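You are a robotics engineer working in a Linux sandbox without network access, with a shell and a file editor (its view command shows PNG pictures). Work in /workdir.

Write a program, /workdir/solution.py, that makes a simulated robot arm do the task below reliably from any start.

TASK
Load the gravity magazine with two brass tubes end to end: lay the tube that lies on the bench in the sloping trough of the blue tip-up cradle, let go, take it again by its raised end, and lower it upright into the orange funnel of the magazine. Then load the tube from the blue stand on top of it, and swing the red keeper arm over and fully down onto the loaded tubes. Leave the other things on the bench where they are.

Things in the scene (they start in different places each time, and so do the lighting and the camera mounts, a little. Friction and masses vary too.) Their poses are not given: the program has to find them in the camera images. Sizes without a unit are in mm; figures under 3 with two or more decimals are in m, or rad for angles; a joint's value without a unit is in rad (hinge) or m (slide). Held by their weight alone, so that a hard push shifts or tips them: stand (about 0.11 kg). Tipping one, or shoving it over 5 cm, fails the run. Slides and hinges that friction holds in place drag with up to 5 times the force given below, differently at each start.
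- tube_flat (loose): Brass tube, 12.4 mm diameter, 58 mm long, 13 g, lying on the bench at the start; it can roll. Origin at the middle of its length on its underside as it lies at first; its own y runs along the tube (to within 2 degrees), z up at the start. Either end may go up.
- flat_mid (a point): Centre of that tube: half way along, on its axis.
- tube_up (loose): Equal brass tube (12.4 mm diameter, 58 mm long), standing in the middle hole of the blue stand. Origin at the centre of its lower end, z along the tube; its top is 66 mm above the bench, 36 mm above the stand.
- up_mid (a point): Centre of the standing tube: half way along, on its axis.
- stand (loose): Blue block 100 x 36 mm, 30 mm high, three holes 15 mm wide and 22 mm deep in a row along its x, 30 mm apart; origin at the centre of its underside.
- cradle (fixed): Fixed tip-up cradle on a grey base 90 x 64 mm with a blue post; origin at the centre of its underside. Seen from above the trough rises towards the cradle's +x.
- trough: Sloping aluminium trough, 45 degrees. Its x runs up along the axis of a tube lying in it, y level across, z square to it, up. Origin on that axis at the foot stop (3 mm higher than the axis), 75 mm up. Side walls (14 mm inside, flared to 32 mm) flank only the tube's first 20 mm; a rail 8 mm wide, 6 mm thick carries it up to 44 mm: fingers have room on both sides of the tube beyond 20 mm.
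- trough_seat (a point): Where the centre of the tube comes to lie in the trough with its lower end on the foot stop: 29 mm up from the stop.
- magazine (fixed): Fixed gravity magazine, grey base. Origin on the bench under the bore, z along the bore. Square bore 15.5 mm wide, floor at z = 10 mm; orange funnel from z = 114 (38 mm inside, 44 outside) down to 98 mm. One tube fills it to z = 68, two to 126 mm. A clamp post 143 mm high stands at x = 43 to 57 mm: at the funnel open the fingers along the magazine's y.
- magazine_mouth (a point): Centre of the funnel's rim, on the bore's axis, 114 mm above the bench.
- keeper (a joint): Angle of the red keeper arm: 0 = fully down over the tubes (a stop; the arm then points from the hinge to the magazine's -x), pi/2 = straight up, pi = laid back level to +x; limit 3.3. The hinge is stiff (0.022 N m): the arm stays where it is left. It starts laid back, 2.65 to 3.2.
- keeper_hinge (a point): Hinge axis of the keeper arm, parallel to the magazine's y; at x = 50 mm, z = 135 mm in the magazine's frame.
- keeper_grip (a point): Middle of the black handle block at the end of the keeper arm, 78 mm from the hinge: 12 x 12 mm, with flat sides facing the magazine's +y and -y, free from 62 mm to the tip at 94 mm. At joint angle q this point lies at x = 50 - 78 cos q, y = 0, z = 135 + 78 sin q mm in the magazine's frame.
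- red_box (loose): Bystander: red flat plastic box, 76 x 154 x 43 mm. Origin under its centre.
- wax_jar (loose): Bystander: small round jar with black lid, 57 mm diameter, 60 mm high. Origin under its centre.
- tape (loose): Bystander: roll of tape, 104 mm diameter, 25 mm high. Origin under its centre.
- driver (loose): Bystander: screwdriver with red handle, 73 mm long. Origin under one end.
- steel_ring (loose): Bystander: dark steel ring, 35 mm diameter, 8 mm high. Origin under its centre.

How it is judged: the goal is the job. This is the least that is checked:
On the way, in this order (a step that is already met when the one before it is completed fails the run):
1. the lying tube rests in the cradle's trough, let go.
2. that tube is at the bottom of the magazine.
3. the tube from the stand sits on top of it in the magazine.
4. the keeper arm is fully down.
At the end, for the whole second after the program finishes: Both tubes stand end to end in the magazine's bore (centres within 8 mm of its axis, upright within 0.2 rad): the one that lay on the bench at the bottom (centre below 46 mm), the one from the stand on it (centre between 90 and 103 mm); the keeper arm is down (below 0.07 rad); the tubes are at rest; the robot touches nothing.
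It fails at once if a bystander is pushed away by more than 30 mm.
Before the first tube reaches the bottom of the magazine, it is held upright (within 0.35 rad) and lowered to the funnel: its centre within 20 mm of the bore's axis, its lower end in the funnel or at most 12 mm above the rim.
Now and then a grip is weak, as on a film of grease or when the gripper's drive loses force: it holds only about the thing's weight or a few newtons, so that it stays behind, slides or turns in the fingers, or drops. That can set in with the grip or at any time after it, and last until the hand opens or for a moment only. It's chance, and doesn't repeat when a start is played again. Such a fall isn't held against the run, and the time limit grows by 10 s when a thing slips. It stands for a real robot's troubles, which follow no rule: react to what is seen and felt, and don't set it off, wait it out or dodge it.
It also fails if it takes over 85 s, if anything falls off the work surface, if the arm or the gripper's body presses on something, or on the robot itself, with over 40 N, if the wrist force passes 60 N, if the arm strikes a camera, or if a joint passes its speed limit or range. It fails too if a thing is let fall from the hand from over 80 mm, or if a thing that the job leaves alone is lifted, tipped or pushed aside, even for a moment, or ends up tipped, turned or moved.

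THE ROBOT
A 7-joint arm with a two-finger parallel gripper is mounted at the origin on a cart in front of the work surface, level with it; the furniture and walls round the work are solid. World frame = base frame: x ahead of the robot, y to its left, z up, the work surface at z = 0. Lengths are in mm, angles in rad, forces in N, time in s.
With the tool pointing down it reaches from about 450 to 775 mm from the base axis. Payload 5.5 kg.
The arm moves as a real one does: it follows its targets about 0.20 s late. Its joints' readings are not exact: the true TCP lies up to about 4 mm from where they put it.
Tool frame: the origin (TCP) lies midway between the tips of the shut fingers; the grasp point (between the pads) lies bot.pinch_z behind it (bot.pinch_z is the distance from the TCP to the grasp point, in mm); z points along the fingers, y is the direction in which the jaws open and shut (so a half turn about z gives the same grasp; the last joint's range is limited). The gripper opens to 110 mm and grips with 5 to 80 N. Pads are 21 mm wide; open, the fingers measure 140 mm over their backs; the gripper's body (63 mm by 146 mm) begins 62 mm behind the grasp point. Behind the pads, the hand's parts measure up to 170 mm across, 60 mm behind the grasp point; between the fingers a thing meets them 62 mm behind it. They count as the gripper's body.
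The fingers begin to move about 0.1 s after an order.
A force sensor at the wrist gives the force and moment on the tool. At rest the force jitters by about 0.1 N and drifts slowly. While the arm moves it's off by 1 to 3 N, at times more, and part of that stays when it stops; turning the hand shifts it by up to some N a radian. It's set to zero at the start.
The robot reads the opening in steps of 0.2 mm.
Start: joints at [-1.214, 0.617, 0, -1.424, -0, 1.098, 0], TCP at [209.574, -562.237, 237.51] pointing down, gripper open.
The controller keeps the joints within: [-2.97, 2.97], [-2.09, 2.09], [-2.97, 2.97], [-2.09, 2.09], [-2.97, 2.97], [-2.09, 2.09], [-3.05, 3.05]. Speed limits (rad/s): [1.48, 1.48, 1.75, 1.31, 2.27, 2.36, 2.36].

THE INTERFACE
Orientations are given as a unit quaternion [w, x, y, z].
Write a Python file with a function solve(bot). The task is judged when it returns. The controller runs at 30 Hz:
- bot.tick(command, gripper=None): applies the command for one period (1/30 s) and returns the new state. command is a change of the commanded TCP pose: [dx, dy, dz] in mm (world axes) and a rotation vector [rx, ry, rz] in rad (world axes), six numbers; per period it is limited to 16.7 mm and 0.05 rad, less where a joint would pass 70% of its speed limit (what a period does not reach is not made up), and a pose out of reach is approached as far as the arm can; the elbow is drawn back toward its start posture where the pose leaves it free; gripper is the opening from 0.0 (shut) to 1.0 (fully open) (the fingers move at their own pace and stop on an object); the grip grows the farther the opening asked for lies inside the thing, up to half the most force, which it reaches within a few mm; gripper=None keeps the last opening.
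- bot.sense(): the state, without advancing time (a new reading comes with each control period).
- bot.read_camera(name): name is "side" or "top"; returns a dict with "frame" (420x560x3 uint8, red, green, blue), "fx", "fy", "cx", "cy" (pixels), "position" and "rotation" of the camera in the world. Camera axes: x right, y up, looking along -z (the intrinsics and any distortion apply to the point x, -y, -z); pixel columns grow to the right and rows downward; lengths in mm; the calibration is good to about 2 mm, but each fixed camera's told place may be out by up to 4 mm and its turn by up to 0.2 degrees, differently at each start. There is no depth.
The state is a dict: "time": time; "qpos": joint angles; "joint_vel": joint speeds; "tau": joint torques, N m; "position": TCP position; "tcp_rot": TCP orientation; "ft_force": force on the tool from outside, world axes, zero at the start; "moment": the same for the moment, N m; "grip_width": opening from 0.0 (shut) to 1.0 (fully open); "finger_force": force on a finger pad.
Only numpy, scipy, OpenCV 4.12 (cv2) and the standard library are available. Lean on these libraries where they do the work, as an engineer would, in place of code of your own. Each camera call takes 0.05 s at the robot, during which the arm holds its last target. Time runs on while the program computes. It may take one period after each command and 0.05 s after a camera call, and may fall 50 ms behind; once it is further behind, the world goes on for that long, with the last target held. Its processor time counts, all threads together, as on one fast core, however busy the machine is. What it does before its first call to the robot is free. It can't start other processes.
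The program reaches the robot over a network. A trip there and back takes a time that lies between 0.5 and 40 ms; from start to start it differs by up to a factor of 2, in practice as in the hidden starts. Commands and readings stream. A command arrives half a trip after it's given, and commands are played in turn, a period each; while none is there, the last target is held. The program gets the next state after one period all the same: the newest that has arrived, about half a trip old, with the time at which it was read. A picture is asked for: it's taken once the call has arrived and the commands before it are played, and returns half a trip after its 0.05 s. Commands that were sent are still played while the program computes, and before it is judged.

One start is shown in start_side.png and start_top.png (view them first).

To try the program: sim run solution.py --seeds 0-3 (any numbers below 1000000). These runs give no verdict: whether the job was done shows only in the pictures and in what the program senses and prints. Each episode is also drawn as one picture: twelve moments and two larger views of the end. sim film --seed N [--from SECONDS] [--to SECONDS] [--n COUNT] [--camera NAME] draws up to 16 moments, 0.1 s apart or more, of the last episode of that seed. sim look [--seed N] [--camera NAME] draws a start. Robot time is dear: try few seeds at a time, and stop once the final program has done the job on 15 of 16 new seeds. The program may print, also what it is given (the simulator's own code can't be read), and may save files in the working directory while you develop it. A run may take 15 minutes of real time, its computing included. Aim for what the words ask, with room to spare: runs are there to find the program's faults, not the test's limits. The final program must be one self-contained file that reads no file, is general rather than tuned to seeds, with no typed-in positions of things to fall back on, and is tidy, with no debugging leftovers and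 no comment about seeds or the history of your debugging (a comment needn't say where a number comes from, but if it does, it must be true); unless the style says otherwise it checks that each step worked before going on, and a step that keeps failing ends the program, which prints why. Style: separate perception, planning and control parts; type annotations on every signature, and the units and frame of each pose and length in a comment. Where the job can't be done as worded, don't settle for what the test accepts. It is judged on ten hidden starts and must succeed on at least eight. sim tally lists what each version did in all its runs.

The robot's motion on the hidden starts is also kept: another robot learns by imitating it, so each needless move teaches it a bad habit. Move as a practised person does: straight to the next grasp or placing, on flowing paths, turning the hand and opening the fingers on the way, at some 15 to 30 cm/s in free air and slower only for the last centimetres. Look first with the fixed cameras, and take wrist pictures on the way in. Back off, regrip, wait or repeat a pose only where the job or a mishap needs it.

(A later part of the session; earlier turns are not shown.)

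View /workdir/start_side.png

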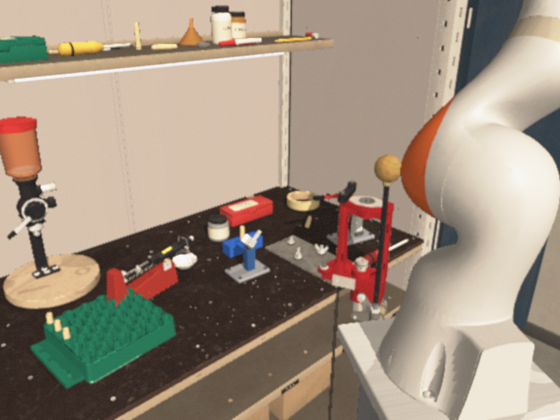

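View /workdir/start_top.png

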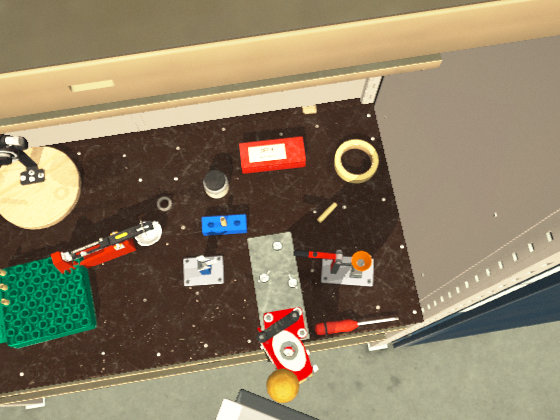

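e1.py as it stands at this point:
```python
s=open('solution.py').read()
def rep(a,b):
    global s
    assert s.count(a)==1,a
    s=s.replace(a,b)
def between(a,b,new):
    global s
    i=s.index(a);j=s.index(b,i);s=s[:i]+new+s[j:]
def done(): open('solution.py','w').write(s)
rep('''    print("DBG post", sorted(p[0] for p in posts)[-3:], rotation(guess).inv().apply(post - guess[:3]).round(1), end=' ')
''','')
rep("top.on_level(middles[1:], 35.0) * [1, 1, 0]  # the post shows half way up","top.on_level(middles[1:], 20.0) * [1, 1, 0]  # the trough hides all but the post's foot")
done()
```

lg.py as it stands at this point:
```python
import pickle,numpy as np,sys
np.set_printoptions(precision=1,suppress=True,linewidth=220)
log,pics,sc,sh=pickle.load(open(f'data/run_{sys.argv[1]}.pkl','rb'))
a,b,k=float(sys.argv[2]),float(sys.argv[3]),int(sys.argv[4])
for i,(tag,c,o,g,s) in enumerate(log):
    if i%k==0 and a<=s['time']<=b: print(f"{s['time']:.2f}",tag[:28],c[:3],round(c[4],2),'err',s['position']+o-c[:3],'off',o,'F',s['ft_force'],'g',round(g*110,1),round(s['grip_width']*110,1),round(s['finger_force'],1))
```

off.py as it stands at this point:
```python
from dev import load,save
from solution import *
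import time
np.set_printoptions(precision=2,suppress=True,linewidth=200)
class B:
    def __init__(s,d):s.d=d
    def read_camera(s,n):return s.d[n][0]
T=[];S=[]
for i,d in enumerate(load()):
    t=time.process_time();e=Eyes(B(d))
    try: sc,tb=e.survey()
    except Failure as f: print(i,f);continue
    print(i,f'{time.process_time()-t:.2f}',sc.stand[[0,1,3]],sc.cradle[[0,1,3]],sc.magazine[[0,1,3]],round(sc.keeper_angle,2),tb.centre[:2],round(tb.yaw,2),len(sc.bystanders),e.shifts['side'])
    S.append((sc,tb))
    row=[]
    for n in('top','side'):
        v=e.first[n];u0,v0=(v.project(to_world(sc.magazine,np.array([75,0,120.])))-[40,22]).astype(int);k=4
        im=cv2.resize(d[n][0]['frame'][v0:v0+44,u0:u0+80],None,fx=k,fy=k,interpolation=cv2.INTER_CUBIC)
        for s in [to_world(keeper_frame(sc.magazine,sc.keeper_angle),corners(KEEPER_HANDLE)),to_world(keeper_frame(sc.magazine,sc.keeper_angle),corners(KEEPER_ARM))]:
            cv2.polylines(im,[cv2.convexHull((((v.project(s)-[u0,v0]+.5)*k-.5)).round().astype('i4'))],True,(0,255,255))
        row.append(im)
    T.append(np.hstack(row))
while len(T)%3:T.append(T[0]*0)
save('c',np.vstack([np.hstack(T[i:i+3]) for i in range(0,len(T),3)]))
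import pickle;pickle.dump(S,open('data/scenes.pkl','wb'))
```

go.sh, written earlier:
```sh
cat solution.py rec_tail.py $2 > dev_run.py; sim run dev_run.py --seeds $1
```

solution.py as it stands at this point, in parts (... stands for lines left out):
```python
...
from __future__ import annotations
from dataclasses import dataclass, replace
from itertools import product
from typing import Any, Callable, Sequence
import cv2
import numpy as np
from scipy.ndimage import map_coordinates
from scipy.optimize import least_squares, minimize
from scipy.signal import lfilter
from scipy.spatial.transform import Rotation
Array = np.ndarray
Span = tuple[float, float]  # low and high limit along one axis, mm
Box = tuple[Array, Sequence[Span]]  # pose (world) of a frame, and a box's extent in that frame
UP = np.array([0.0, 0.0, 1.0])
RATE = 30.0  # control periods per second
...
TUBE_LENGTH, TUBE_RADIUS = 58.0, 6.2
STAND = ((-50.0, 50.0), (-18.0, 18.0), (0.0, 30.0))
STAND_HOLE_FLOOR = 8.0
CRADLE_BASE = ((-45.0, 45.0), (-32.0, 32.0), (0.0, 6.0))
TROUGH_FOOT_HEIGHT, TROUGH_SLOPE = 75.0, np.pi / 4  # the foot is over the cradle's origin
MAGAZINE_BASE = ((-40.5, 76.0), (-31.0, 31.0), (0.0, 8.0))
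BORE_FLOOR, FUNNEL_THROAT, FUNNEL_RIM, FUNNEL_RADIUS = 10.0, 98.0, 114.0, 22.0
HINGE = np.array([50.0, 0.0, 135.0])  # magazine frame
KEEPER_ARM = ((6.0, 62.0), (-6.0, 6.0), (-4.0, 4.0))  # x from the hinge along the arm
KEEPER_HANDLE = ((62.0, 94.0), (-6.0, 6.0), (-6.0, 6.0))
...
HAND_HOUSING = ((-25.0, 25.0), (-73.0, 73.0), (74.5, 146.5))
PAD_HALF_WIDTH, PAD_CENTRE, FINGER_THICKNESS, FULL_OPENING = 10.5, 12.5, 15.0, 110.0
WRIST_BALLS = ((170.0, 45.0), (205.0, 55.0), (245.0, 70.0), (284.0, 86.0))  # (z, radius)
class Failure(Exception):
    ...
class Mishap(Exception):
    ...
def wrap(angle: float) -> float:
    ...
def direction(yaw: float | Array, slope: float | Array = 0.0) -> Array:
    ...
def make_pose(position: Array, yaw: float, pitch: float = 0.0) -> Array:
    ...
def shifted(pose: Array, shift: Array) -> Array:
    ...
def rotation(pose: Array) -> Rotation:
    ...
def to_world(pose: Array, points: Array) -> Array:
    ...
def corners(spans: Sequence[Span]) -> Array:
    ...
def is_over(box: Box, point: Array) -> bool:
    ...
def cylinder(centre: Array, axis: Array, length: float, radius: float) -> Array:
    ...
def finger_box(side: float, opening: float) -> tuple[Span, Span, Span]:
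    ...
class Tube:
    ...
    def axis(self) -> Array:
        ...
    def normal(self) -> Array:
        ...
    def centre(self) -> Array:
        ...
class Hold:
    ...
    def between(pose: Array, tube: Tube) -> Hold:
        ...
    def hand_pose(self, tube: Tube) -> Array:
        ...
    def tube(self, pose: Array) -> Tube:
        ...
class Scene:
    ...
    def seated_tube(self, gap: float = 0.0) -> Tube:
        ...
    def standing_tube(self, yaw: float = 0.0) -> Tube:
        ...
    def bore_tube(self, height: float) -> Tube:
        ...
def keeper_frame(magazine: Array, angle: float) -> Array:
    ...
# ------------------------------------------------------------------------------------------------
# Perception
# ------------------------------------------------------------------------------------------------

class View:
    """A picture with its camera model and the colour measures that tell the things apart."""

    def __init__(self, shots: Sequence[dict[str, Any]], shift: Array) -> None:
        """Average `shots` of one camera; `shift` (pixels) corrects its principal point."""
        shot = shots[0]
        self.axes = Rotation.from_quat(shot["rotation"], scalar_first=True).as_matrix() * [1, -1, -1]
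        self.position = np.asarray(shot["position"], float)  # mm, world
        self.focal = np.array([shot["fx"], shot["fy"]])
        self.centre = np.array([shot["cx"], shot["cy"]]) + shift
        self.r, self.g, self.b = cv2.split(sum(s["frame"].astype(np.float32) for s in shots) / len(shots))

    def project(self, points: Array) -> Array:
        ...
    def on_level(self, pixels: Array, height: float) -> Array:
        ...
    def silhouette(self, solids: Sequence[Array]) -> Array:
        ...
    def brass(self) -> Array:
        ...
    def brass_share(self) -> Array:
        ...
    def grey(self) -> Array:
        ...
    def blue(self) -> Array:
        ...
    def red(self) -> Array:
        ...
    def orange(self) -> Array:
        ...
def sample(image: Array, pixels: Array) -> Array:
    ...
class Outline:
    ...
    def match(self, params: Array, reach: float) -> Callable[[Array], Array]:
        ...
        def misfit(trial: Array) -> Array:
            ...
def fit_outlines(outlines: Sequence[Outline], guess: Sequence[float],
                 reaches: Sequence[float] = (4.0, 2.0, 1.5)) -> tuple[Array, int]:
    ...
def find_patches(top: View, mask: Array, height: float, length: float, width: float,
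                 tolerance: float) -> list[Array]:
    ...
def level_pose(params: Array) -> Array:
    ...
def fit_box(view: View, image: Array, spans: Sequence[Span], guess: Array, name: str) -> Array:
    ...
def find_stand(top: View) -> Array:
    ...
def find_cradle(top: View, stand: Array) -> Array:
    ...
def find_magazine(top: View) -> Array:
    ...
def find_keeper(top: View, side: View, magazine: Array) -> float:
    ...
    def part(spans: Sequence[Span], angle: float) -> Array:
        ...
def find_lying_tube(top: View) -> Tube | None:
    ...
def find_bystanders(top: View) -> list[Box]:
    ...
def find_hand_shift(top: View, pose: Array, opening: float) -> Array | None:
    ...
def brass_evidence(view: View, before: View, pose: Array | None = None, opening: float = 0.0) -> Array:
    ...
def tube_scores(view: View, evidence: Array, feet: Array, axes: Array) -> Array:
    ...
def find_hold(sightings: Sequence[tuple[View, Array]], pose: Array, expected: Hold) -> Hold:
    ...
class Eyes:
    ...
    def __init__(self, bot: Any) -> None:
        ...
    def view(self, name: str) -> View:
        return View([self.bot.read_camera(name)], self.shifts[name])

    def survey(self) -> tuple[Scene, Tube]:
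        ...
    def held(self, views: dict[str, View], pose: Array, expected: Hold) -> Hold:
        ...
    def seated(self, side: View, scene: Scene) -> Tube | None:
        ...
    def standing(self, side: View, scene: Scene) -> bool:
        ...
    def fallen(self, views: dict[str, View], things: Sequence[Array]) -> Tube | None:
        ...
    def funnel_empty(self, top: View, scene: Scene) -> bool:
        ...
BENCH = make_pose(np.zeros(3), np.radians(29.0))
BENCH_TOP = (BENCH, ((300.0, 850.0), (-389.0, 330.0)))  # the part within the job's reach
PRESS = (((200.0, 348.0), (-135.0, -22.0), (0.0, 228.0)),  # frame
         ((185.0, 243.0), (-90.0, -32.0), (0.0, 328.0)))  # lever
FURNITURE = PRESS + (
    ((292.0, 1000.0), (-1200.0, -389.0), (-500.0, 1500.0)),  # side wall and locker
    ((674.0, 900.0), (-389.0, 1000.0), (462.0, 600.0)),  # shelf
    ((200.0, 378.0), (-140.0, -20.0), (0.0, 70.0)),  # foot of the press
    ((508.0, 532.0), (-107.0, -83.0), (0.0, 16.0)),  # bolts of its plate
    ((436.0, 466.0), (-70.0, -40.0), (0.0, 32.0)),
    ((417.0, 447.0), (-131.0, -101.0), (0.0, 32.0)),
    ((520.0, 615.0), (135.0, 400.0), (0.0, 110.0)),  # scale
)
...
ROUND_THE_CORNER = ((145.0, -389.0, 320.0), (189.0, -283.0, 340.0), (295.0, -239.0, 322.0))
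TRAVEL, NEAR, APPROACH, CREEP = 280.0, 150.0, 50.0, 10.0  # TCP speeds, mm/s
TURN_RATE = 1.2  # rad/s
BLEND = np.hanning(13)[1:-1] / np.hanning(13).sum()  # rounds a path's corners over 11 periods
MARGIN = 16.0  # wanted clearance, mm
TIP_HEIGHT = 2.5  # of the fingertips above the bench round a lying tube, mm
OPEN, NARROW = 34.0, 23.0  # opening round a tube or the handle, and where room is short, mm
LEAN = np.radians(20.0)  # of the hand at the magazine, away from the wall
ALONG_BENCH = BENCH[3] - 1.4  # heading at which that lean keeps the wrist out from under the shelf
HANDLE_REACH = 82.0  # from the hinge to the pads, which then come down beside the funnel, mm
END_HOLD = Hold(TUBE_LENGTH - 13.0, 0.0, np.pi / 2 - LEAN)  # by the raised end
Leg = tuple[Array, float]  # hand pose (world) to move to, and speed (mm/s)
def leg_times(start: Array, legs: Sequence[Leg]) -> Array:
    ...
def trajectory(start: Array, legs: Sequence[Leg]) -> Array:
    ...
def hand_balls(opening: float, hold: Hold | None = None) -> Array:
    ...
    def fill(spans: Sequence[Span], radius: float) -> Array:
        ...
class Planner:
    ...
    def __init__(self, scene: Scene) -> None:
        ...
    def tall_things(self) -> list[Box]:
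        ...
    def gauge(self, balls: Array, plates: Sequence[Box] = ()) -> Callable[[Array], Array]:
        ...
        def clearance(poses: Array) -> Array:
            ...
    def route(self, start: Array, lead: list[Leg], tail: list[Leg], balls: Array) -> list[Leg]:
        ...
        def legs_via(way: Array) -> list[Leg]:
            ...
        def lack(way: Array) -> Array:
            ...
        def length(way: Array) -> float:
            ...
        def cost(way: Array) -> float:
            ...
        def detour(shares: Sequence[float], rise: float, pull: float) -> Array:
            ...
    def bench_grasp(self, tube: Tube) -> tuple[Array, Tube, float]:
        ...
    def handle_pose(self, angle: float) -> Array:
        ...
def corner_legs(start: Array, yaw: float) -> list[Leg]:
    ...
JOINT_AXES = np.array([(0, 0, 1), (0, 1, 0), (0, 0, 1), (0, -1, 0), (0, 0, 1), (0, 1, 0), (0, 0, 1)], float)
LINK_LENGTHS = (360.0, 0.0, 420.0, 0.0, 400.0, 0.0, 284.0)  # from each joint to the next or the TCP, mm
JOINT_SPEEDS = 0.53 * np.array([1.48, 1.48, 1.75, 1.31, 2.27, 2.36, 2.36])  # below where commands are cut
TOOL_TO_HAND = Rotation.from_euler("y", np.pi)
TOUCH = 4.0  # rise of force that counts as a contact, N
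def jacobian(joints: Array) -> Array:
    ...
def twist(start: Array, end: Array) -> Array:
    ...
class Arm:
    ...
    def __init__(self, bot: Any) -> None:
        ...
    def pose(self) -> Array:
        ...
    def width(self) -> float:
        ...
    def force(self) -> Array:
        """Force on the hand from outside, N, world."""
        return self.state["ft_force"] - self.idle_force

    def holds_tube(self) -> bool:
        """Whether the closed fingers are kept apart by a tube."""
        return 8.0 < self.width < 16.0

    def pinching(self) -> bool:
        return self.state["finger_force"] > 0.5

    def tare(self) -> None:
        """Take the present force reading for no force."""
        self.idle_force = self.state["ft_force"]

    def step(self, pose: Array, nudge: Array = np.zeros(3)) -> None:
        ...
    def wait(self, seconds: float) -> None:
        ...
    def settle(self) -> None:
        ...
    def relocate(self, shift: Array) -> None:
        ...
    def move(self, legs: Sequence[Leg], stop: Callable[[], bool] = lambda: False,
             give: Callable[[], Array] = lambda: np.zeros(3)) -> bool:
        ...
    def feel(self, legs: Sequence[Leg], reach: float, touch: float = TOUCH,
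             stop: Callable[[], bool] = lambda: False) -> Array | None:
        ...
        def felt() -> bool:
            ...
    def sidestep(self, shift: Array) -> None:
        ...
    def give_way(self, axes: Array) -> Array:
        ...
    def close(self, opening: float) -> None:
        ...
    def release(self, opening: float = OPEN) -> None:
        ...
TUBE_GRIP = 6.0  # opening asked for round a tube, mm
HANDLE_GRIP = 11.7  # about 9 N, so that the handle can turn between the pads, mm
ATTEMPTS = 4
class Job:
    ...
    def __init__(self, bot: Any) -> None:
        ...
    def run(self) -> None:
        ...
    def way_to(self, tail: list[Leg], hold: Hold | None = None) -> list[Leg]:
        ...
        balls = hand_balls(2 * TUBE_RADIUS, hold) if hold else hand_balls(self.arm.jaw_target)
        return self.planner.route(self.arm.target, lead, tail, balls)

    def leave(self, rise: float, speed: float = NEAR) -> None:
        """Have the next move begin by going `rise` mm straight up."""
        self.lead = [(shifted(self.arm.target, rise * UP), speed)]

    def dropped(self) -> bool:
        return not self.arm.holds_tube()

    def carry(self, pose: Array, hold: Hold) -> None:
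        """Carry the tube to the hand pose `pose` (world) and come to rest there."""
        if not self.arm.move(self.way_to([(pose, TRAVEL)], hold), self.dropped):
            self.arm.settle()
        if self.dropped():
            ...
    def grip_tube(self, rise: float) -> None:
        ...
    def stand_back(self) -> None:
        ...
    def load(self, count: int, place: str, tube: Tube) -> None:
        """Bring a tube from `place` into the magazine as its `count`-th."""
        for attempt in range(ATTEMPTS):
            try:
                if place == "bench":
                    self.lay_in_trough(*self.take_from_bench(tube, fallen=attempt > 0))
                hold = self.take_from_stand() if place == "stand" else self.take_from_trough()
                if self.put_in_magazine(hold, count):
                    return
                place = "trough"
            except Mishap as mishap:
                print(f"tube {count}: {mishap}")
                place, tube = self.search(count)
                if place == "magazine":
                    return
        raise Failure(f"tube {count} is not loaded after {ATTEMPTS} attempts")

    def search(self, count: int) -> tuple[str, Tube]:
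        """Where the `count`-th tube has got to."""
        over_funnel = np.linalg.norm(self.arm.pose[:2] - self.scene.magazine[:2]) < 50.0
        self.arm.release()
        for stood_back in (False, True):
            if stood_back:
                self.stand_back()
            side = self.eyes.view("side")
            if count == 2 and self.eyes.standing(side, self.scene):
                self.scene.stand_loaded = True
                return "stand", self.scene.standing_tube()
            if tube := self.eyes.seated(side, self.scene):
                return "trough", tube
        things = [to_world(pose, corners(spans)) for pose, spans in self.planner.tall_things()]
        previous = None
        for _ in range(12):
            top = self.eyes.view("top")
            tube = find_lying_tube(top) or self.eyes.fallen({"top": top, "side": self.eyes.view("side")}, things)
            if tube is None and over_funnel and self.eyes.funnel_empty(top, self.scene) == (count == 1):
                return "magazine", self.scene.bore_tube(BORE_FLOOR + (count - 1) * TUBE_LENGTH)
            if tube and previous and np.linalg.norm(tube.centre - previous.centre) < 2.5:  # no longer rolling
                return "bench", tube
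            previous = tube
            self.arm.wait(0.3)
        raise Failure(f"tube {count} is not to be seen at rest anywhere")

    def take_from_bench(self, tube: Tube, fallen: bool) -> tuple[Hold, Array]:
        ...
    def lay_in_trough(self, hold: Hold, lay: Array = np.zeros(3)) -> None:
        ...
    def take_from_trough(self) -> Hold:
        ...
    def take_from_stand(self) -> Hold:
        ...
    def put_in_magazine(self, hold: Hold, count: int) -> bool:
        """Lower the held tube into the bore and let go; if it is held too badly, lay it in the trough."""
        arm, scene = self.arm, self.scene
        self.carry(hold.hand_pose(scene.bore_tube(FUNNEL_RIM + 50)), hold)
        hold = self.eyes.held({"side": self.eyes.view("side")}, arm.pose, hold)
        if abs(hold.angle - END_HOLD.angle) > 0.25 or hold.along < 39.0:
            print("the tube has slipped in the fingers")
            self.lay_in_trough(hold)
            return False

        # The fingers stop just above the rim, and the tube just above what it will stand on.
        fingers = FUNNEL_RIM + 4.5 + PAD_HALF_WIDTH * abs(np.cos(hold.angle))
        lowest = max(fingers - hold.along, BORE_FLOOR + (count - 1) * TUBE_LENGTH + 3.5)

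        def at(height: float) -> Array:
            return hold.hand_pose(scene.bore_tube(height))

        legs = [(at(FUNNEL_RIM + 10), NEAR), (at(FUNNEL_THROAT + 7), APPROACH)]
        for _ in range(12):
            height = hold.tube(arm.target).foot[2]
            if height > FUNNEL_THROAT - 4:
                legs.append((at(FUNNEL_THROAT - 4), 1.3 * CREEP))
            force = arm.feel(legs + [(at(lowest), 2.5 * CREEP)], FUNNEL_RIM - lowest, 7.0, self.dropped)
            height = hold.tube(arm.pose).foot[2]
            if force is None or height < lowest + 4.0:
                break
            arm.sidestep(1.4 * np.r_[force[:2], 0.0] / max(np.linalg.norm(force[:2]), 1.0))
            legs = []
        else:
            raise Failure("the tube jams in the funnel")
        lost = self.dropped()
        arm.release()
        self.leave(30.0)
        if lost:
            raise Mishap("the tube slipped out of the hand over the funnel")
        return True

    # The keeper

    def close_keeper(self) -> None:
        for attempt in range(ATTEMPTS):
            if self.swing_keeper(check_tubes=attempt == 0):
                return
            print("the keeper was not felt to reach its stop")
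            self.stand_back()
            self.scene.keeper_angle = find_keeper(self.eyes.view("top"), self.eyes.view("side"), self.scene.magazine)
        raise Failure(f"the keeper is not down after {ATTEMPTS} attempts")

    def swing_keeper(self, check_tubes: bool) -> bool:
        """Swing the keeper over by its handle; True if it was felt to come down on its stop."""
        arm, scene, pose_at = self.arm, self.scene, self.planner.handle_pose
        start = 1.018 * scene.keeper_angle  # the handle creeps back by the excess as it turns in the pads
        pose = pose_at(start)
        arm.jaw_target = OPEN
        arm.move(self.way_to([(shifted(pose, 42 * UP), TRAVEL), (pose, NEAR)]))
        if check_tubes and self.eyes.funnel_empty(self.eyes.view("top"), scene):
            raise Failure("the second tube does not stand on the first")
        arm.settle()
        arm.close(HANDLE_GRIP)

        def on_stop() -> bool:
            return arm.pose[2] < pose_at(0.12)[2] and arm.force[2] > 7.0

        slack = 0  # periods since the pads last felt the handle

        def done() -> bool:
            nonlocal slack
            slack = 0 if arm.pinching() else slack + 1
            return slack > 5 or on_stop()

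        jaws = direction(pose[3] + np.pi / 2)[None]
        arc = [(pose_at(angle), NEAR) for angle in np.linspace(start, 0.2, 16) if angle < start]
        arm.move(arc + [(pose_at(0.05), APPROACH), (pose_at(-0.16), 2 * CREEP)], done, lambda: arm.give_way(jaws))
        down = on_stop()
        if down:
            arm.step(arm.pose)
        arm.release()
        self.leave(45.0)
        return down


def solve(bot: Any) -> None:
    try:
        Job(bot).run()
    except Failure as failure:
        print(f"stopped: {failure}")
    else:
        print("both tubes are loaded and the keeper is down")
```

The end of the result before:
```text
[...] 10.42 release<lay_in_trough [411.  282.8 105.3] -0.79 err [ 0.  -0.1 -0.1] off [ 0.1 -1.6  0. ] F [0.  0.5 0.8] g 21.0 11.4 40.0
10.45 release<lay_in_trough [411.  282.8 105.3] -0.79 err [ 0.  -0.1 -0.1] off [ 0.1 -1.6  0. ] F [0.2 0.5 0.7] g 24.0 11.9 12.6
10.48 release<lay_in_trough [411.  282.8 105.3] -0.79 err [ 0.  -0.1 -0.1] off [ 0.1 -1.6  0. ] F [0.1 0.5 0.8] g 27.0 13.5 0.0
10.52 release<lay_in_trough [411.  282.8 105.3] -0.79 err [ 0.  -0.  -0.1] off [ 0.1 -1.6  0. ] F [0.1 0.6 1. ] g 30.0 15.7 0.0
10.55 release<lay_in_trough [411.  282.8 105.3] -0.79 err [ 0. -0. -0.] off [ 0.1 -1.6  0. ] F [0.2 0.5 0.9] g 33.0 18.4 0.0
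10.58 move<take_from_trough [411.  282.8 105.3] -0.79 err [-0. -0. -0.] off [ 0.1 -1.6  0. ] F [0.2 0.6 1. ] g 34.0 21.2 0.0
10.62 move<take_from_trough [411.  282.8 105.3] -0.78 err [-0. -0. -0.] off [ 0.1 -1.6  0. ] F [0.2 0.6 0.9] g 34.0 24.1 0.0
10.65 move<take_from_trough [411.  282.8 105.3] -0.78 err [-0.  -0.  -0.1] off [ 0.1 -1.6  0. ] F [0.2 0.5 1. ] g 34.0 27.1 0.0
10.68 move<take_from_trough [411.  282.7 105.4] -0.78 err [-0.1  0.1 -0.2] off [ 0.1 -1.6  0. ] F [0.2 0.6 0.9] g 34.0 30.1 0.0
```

```bash
cd /workdir && cat ed.py - > e1.py <<'E'
rep('''        jaws = direction(pose[3] + np.pi / 2)[None]
''','''        def follow_hinge() -> Array:
            spoke = to_world(arm.pose, PAD_CENTRE * UP) - to_world(scene.magazine, HINGE)
            return arm.give_way(np.array([direction(pose[3] + np.pi / 2), spoke / np.linalg.norm(spoke)]))

''')
rep("done, lambda: arm.give_way(jaws))","done, follow_hinge)")
done()
E
python3 e1.py; sh go.sh 60; python3 lg.py 219.63 29.8 32.5 4
```

```text
seed 60: ran (34.23 s, 0.19 s of it while the program computed)
  peaks (forces smoothed over 0.04 s; joint_speed as a share of its limit): {'wrist_N': 26.03, 'joint_speed': 0.67}
  printed:
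    [32.9] both tubes are loaded and the keeper is down
    /workdir/data/run_219.63.pkl
seed 60 drawn, picture: /workdir/pics/film_90_60.png
1 run
29.90 move<swing_keeper<close_keep [443.8  85.4 154.9] -0.35 err [ -3.    5.1 -24.6] off [ 1.3 -1.4  0. ] F [-3.3 -0.8 -2.6] g 11.7 11.9 11.4
30.03 move<swing_keeper<close_keep [448.6  76.8 172. ] -0.35 err [ -5.6  10.  -25.3] off [ 1.4 -1.4  0. ] F [ 0.9 -5.3 -4.7] g 11.7 11.9 11.9
30.17 move<swing_keeper<close_keep [455.4  64.9 186.2] -0.35 err [ -8.5  15.2 -22.4] off [ 1.3 -1.1  0.1] F [ 3.1 -7.7 -8.5] g 11.7 11.9 12.3
30.30 move<swing_keeper<close_keep [463.6  50.3 196.6] -0.35 err [-11.   19.8 -17.7] off [ 1.1 -0.8  0.4] F [  2.8  -4.3 -10.1] g 11.7 11.9 12.0
30.43 move<swing_keeper<close_keep [472.8  34.  202.8] -0.35 err [-12.8  23.2 -11.7] off [ 1.  -0.5  0.7] F [ 1.9 -1.6 -9.8] g 11.7 11.9 11.6
30.57 move<swing_keeper<close_keep [482.5  16.8 204.1] -0.35 err [-13.8  25.1  -5. ] off [ 0.9 -0.3  1. ] F [ 1.6 -0.  -8.5] g 11.7 11.9 11.2
30.70 move<swing_keeper<close_keep [492.1  -0.1 200.7] -0.35 err [-13.9  25.5   2. ] off [ 0.9 -0.3  1.3] F [ 2.3  3.3 -7.7] g 11.7 11.9 10.7
30.83 move<swing_keeper<close_keep [501.  -15.8 192.7] -0.35 err [-13.2  24.4   8.9] off [ 0.8 -0.3  1.6] F [ 1.   5.3 -6.4] g 11.7 11.9 10.4
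30.97 move<swing_keeper<close_keep [508.6 -29.4 180.6] -0.35 err [-11.8  21.8  15.2] off [ 0.8 -0.3  1.8] F [ 0.8  5.  -4.9] g 11.7 11.9 10.5
31.10 move<swing_keeper<close_keep [514.6 -40.  165.1] -0.35 err [-9.6 18.  20.6] off [ 0.8 -0.4  2. ] F [-0.3  8.6 -4.4] g 11.7 11.9 10.8
31.23 move<swing_keeper<close_keep [518.5 -46.9 148. ] -0.35 err [-6.8 13.1 23.9] off [ 0.9 -0.6  2.3] F [-1.4 11.  -3.9] g 11.7 11.9 11.1
31.37 move<swing_keeper<close_keep [520.2 -49.8 136. ] -0.35 err [-3.7  7.4 20.1] off [ 1.  -1.   2.6] F [-3.7 14.9 -3.7] g 11.7 11.9 11.4
31.50 move<swing_keeper<close_keep [520.6 -50.6 129.4] -0.35 err [-1.4  3.3 13.2] off [ 1.3 -1.6  2.8] F [-6.4 18.4 -1.9] g 11.7 11.9 11.6
31.63 move<swing_keeper<close_keep [520.7 -50.8 125.4] -0.35 err [-0.2  1.2  8.2] off [ 1.7 -2.4  3. ] F [-5.8 16.8  1. ] g 11.7 11.9 11.8
31.77 release<swing_keeper<close_k [520.9 -50.3 130.5] -0.35 err [ 0.3 -0.2 -2.1] off [ 1.9 -2.9  3.1] F [-5.7 10.1 25.1] g 14.7 11.9 13.5
31.90 release<swing_keeper<close_k [520.9 -50.3 130.5] -0.35 err [ 0.2 -0.3 -2.4] off [ 1.9 -2.9  3.1] F [0.2 0.2 0.3] g 26.7 13.4 0.0
32.03 move<main [520.9 -50.3 130.5] -0.35 err [ 0.  -0.1 -0.9] off [ 1.9 -2.9  3.1] F [ 0.  -0.1  0.2] g 34.0 23.9 0.0
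32.17 move<main [520.9 -50.3 134.9] -0.35 err [-0.  -0.  -4.5] off [ 1.9 -2.9  3.1] F [ 0.1  0.3 -0.1] g 34.0 33.0 0.0
32.30 move<main [520.9 -50.3 150.5] -0.35 err [ -0.1   0.  -16.8] off [ 1.9 -2.9  3.1] F [ 0.1  1.1 -1. ] g 34.0 33.9 0.0
32.43 move<main [520.9 -50.3 168.2] -0.35 err [ -0.    0.  -23.3] off [ 1.9 -2.9  3.1] F [ 0.1  0.4 -1.1] g 34.0 34.0 0.0
```

```bash
cd /workdir && cp keep.py solution.py && cat ed.py - > e1.py <<'E'
rep('''    def __init__(self, shots: Sequence[dict[str, Any]], shift: Array) -> None:
        """Average `shots` of one camera; `shift` (pixels) corrects its principal point."""
        shot = shots[0]
''','''    def __init__(self, shot: dict[str, Any], shift: Array) -> None:
        """`shift` (pixels) corrects the camera's principal point."""
''')
rep('cv2.split(sum(s["frame"].astype(np.float32) for s in shots) / len(shots))','cv2.split(shot["frame"].astype(np.float32))')
rep('View([self.bot.read_camera(name)], ','View(self.bot.read_camera(name), ')
rep('''    def close_keeper(self) -> None:
''','''    def close_keeper(self) -> None:
        """Swing the keeper down; if the handle gets away, look where it is and take it again."""
''')
rep('''    def dropped(self) -> bool:
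''','''    def dropped(self) -> bool:
        """Whether the closed hand is empty."""
''')
rep('''    def pinching(self) -> bool:
''','''    def pinching(self) -> bool:
        """Whether the pads press on something."""
''')
rep('''def solve(bot: Any) -> None:
''','''def solve(bot: Any) -> None:
    """Do the job and print how it ended."""
''')
rep('''        """Bring a tube from `place` into the magazine as its `count`-th."""''','''        """Bring a tube from `place` ("bench", "trough" or "stand") into the magazine as its `count`-th."""''')
rep('''        """Where the `count`-th tube has got to."""''','''        """Where the `count`-th tube has got to: the place's name, and the tube there (world)."""''')
rep('''        """Lower the held tube into the bore and let go; if it is held too badly, lay it in the trough."""''','''        """Lower the held tube into the bore and let go; if it is held too badly, lay it in the trough.

        Returns whether it went into the bore.
        """''')
rep('''        def at(height: float) -> Array:
''','''        def at(height: float) -> Array:
            """Hand pose (world) with the tube's foot on the bore's axis, `height` mm above the bench."""
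''')
done()
E
python3 e1.py; sed -i 's/S.View(\[c\]/S.View(c/g' v1.py v2.py; python3 off.py | wc -l;  sim run solution.py --seeds 100-103
```

```text
60
seed 100: ran (34.96 s, 0.27 s of it while the program computed)
  peaks (forces smoothed over 0.04 s; joint_speed as a share of its limit): {'wrist_N': 21.93, 'joint_speed': 0.67}
  printed:
    both tubes are loaded and the keeper is down
seed 101: ran (34.84 s, 0.28 s of it while the program computed)
  peaks (forces smoothed over 0.04 s; joint_speed as a share of its limit): {'wrist_N': 18.73, 'joint_speed': 0.66}
  printed:
    both tubes are loaded and the keeper is down
seed 102: ran (33.98 s, 0.2 s of it while the program computed)
  peaks (forces smoothed over 0.04 s; joint_speed as a share of its limit): {'wrist_N': 18.55, 'joint_speed': 0.67}
  printed:
    both tubes are loaded and the keeper is down
seed 103: ran (35.47 s, 0.2 s of it while the program computed)
  peaks (forces smoothed over 0.04 s; joint_speed as a share of its limit): {'wrist_N': 18.55, 'joint_speed': 0.68}
  printed:
    both tubes are loaded and the keeper is down
seed 100 drawn, picture: /workdir/pics/film_94_100.png
seed 101 drawn, picture: /workdir/pics/film_94_101.png
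seed 102 drawn, picture: /workdir/pics/film_94_102.png
seed 103 drawn, picture: /workdir/pics/film_94_103.png
4 run
```

View /workdir/pics/film_94_100.png

```bash
cd /workdir && sim run solution.py --seeds 104-107; sim tally | tail -3
```

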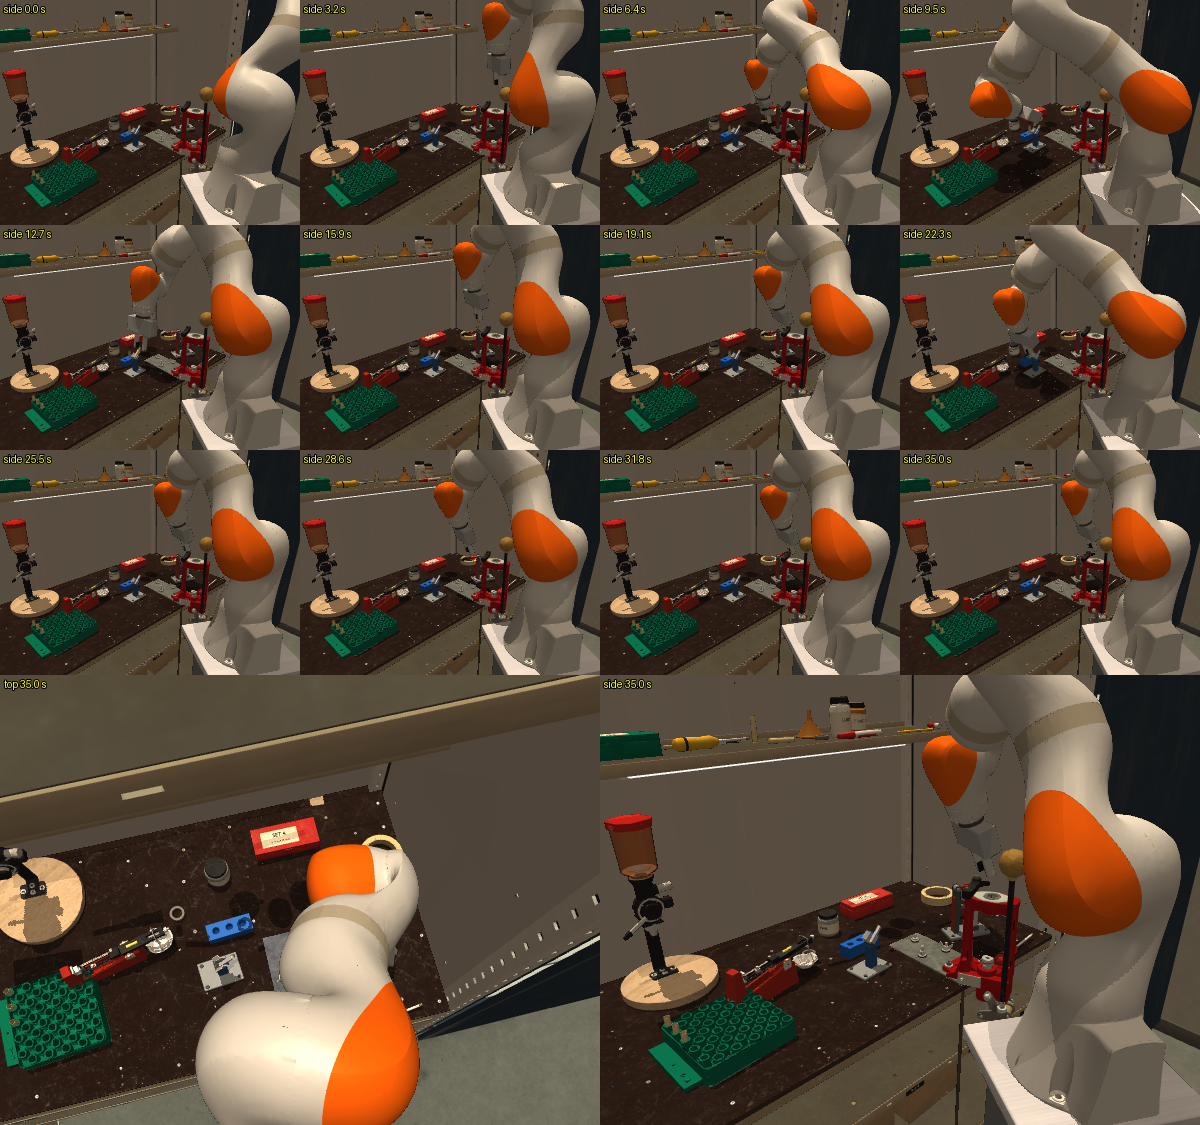

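```text
seed 104: ran (35.7 s, 0.94 s of it while the program computed)
  peaks (forces smoothed over 0.04 s; joint_speed as a share of its limit): {'wrist_N': 16.2, 'joint_speed': 0.63}
  printed:
    both tubes are loaded and the keeper is down
seed 105: ran (34.42 s, 0.25 s of it while the program computed)
  peaks (forces smoothed over 0.04 s; joint_speed as a share of its limit): {'wrist_N': 19.7, 'joint_speed': 0.66}
  printed:
    both tubes are loaded and the keeper is down
seed 106: ran (36.32 s, 0.2 s of it while the program computed)
  peaks (forces smoothed over 0.04 s; joint_speed as a share of its limit): {'wrist_N': 19.01, 'joint_speed': 0.69}
  printed:
    tube 2: the tube slipped out of the hand
    both tubes are loaded and the keeper is down
seed 107: ran (35.68 s, 0.2 s of it while the program computed)
  peaks (forces smoothed over 0.04 s; joint_speed as a share of its limit): {'wrist_N': 17.7, 'joint_speed': 0.69}
  printed:
    both tubes are loaded and the keeper is down
seed 104 drawn, picture: /workdir/pics/film_98_104.png
seed 105 drawn, picture: /workdir/pics/film_98_105.png
seed 106 drawn, picture: /workdir/pics/film_98_106.png
seed 107 drawn, picture: /workdir/pics/film_98_107.png
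4 run
version 20, dev_run.py: 1 runs, on seeds 60; peak wrist force 27 N, highest fall 44 mm, largest shift of a thing to be left alone 0 mm
version 21, dev_run.py: 1 runs, on seeds 60; peak wrist force 26 N, highest fall 37 mm, largest shift of a thing to be left alone 0 mm
version 22, solution.py as it stands: 8 runs, on seeds 100-107; peak wrist force 22 N, highest fall 53 mm, largest shift of a thing to be left alone 0 mm
```

```bash
cd /workdir && sim film --seed 106 --from 20 --to 31 --n 12 --camera side; sim run solution.py --seeds 108-111
```

```text
picture: /workdir/pics/part_2_106.png
seed 108: ran (35.03 s, 0.27 s of it while the program computed)
  peaks (forces smoothed over 0.04 s; joint_speed as a share of its limit): {'wrist_N': 19.05, 'joint_speed': 0.67}
  printed:
    both tubes are loaded and the keeper is down
seed 109: ran (33.95 s, 0.19 s of it while the program computed)
  peaks (forces smoothed over 0.04 s; joint_speed as a share of its limit): {'wrist_N': 15.05, 'joint_speed': 0.68}
  printed:
    both tubes are loaded and the keeper is down
seed 110: ran (34.37 s, 0.24 s of it while the program computed)
  peaks (forces smoothed over 0.04 s; joint_speed as a share of its limit): {'wrist_N': 21.12, 'joint_speed': 0.68}
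  printed:
    both tubes are loaded and the keeper is down
seed 111: ran (35.83 s, 0.2 s of it while the program computed)
  peaks (forces smoothed over 0.04 s; joint_speed as a share of its limit): {'wrist_N': 19.78, 'joint_speed': 0.69}
  printed:
    both tubes are loaded and the keeper is down
seed 108 drawn, picture: /workdir/pics/film_102_108.png
seed 109 drawn, picture: /workdir/pics/film_102_109.png
seed 110 drawn, picture: /workdir/pics/film_102_110.png
seed 111 drawn, picture: /workdir/pics/film_102_111.png
4 run
```

View /workdir/pics/part_2_106.png

```bash
cd /workdir && sim run solution.py --seeds 112-115; sim tally | tail -9
```

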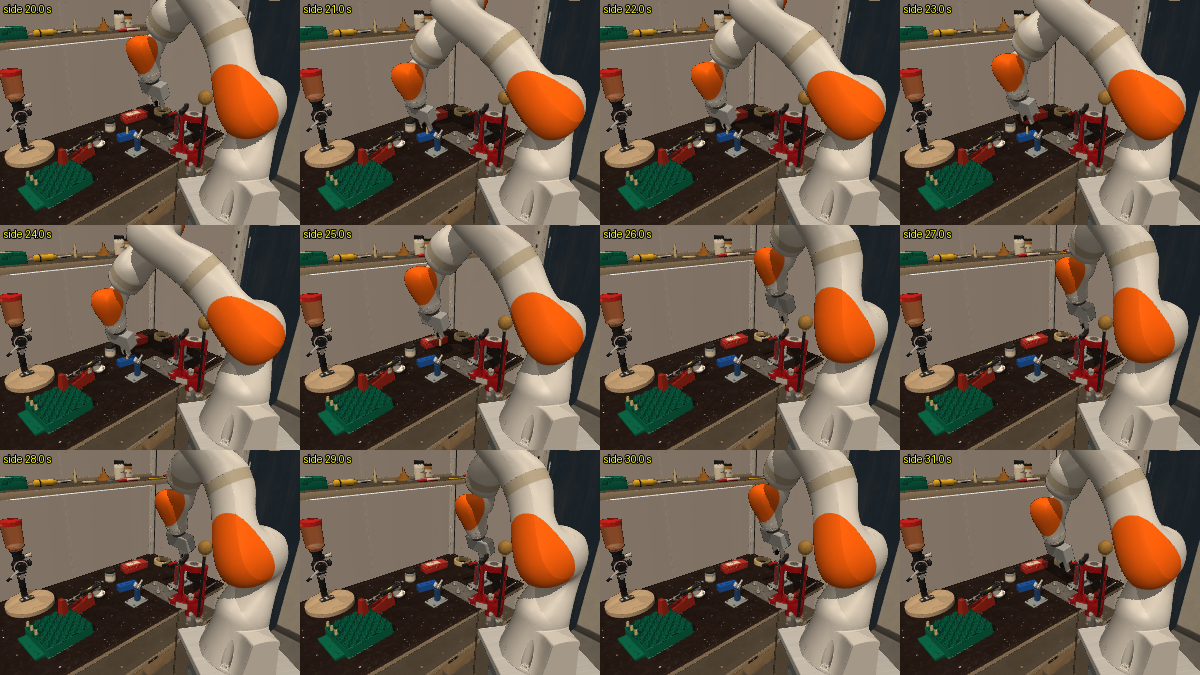

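```text
seed 112: ran (36.69 s, 0.23 s of it while the program computed)
  peaks (forces smoothed over 0.04 s; joint_speed as a share of its limit): {'wrist_N': 16.98, 'joint_speed': 0.68}
  printed:
    tube 2: the tube slipped out of the hand
    both tubes are loaded and the keeper is down
seed 113: ran (34.9 s, 0.2 s of it while the program computed)
  peaks (forces smoothed over 0.04 s; joint_speed as a share of its limit): {'wrist_N': 15.55, 'joint_speed': 0.69}
  printed:
    both tubes are loaded and the keeper is down
seed 114: ran (43.98 s, 0.17 s of it while the program computed)
  peaks (forces smoothed over 0.04 s; joint_speed as a share of its limit): {'wrist_N': 20.76, 'joint_speed': 0.67}
  printed:
    tube 1: the tube slipped out of the hand
    both tubes are loaded and the keeper is down
seed 115: ran (34.38 s, 0.2 s of it while the program computed)
  peaks (forces smoothed over 0.04 s; joint_speed as a share of its limit): {'wrist_N': 17.41, 'joint_speed': 0.69}
  printed:
    both tubes are loaded and the keeper is down
seed 112 drawn, picture: /workdir/pics/film_106_112.png
seed 113 drawn, picture: /workdir/pics/film_106_113.png
seed 114 drawn, picture: /workdir/pics/film_106_114.png
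seed 115 drawn, picture: /workdir/pics/film_106_115.png
4 run
version 14, dev_drop1.py: 1 runs, on seeds 6; peak wrist force 20 N, highest fall 126 mm, largest shift of a thing to be left alone 0 mm
version 15, dev_drop1.py: 1 runs, on seeds 6; peak wrist force 20 N, highest fall 114 mm, largest shift of a thing to be left alone 0 mm
version 16, dev_drop2.py: 1 runs, on seeds 30; peak wrist force 16 N, highest fall 71 mm, largest shift of a thing to be left alone 0 mm
version 17, dev_stay_trough.py: 1 runs, on seeds 31; peak wrist force 20 N, highest fall 45 mm, largest shift of a thing to be left alone 0 mm
version 18, dev_turn2.py: 1 runs, on seeds 32; peak wrist force 0 N, highest fall 0 mm, largest shift of a thing to be left alone 0 mm
version 19, dev_turn2.py: 1 runs, on seeds 32; peak wrist force 20 N, highest fall 45 mm, largest shift of a thing to be left alone 0 mm
version 20, dev_run.py: 1 runs, on seeds 60; peak wrist force 27 N, highest fall 44 mm, largest shift of a thing to be left alone 0 mm
version 21, dev_run.py: 1 runs, on seeds 60; peak wrist force 26 N, highest fall 37 mm, largest shift of a thing to be left alone 0 mm
version 22, solution.py as it stands: 16 runs, on seeds 100-115; peak wrist force 22 N, highest fall 53 mm, largest shift of a thing to be left alone 0 mm
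```

```bash
cd /workdir && python3 - <<'E'
import cv2,glob,numpy as np
T=[]
for s in range(100,116):
    im=cv2.imread(sorted(glob.glob(f'pics/film_*_{s}.png'))[-1])[675:,600:]
    c=cv2.resize(im[150:330,210:450],None,fx=1.6,fy=1.6,interpolation=cv2.INTER_CUBIC);cv2.putText(c,str(s),(4,18),0,.6,(0,255,0),2);T.append(c)
cv2.imwrite('pics/c.png',np.vstack([np.hstack(T[i:i+4]) for i in range(0,16,4)]))
E
grep -n -i 'dbg\|seed\|open(' solution.py
```

View /workdir/pics/c.png

View /workdir/pics/film_106_114.png

```text
716:            seed = best if len(best) == 2 else np.array([best[0], (best[0] + last) / 2])
718:            fit = minimize(lambda x: cost(seed + x.reshape(2, 6) * scale), np.zeros(12), method="Nelder-Mead",
720:            best = seed + fit.x.reshape(2, 6) * scale
```

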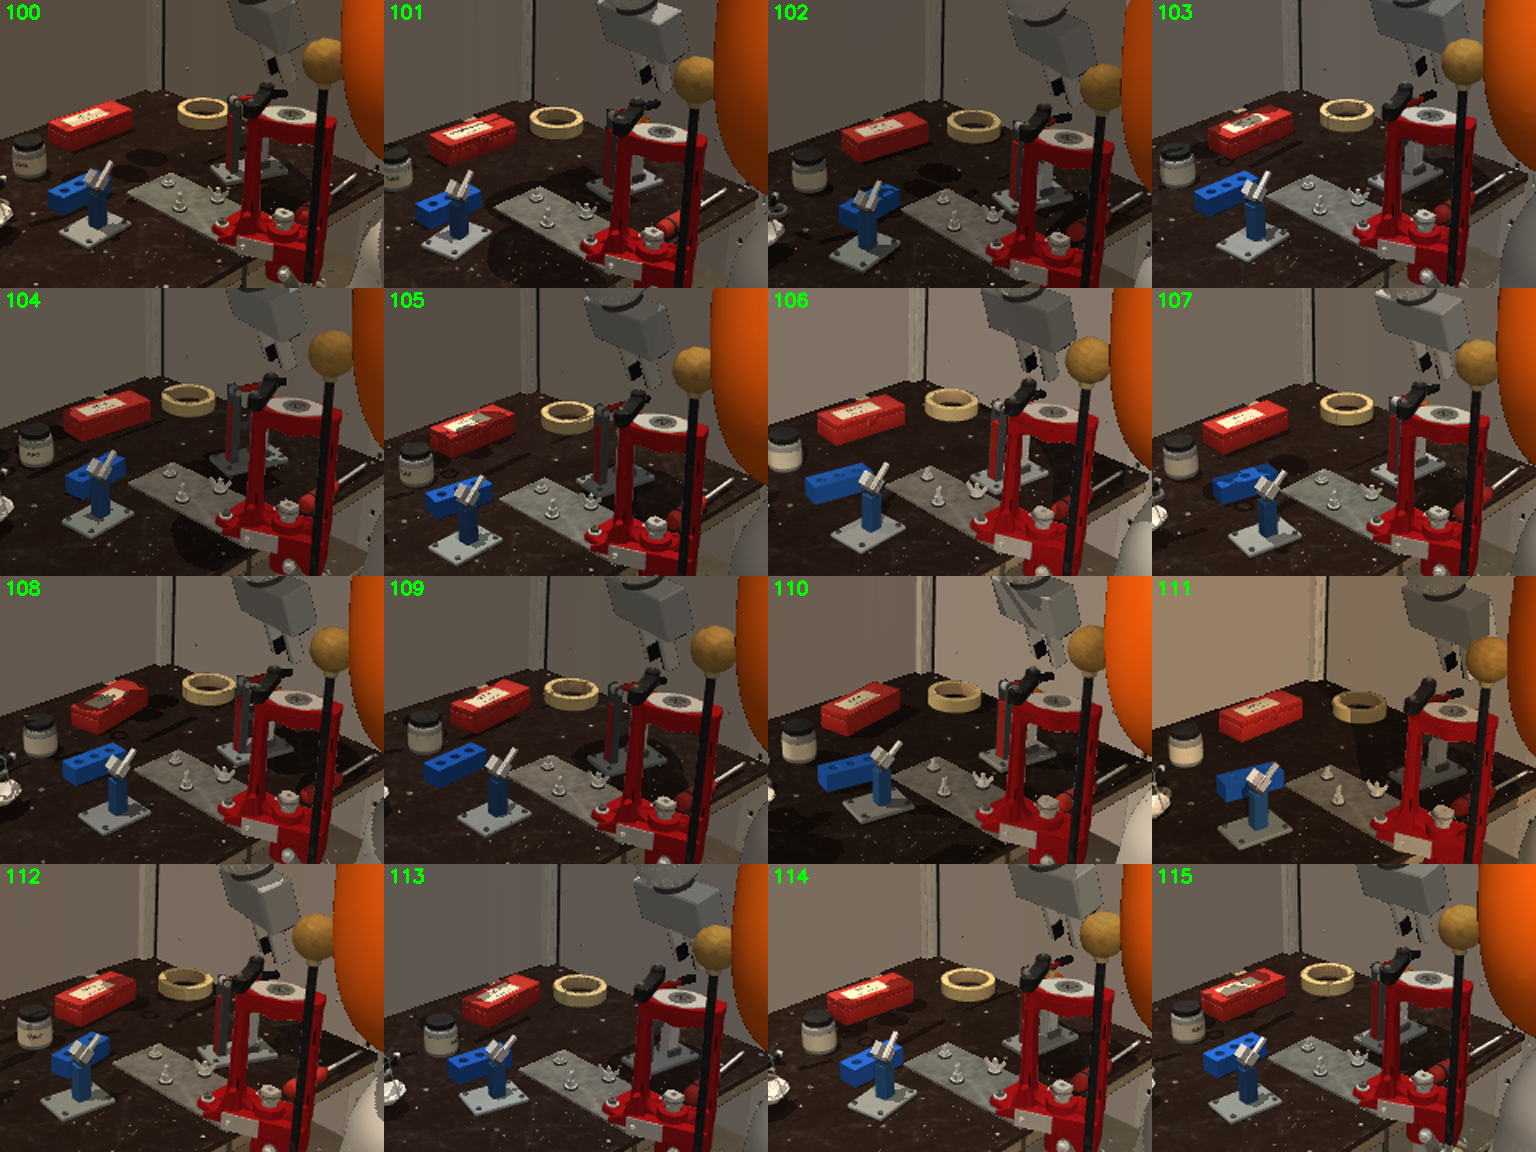

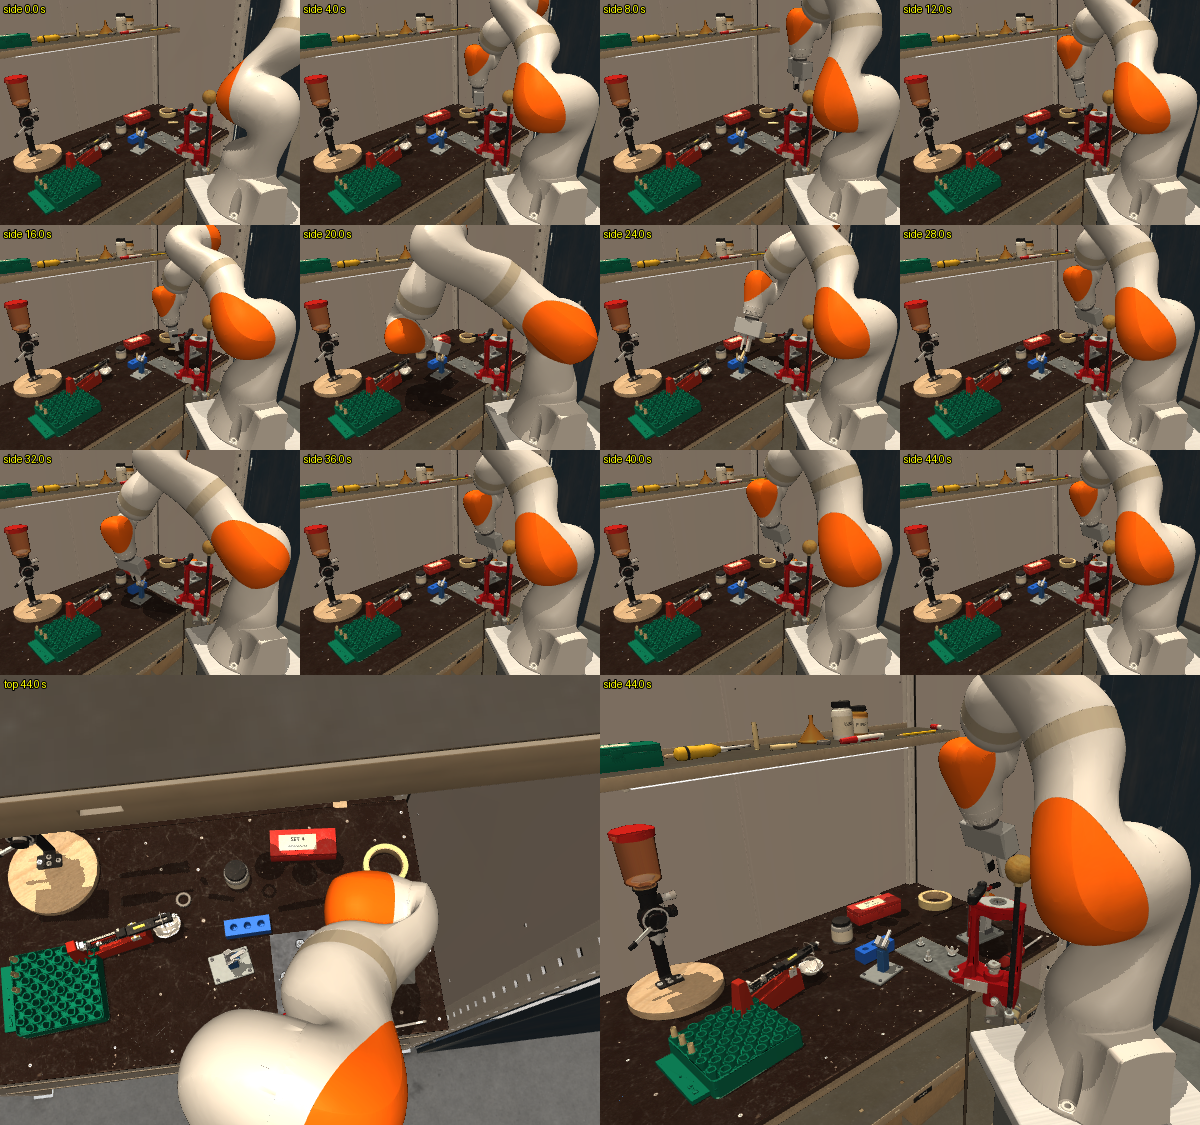

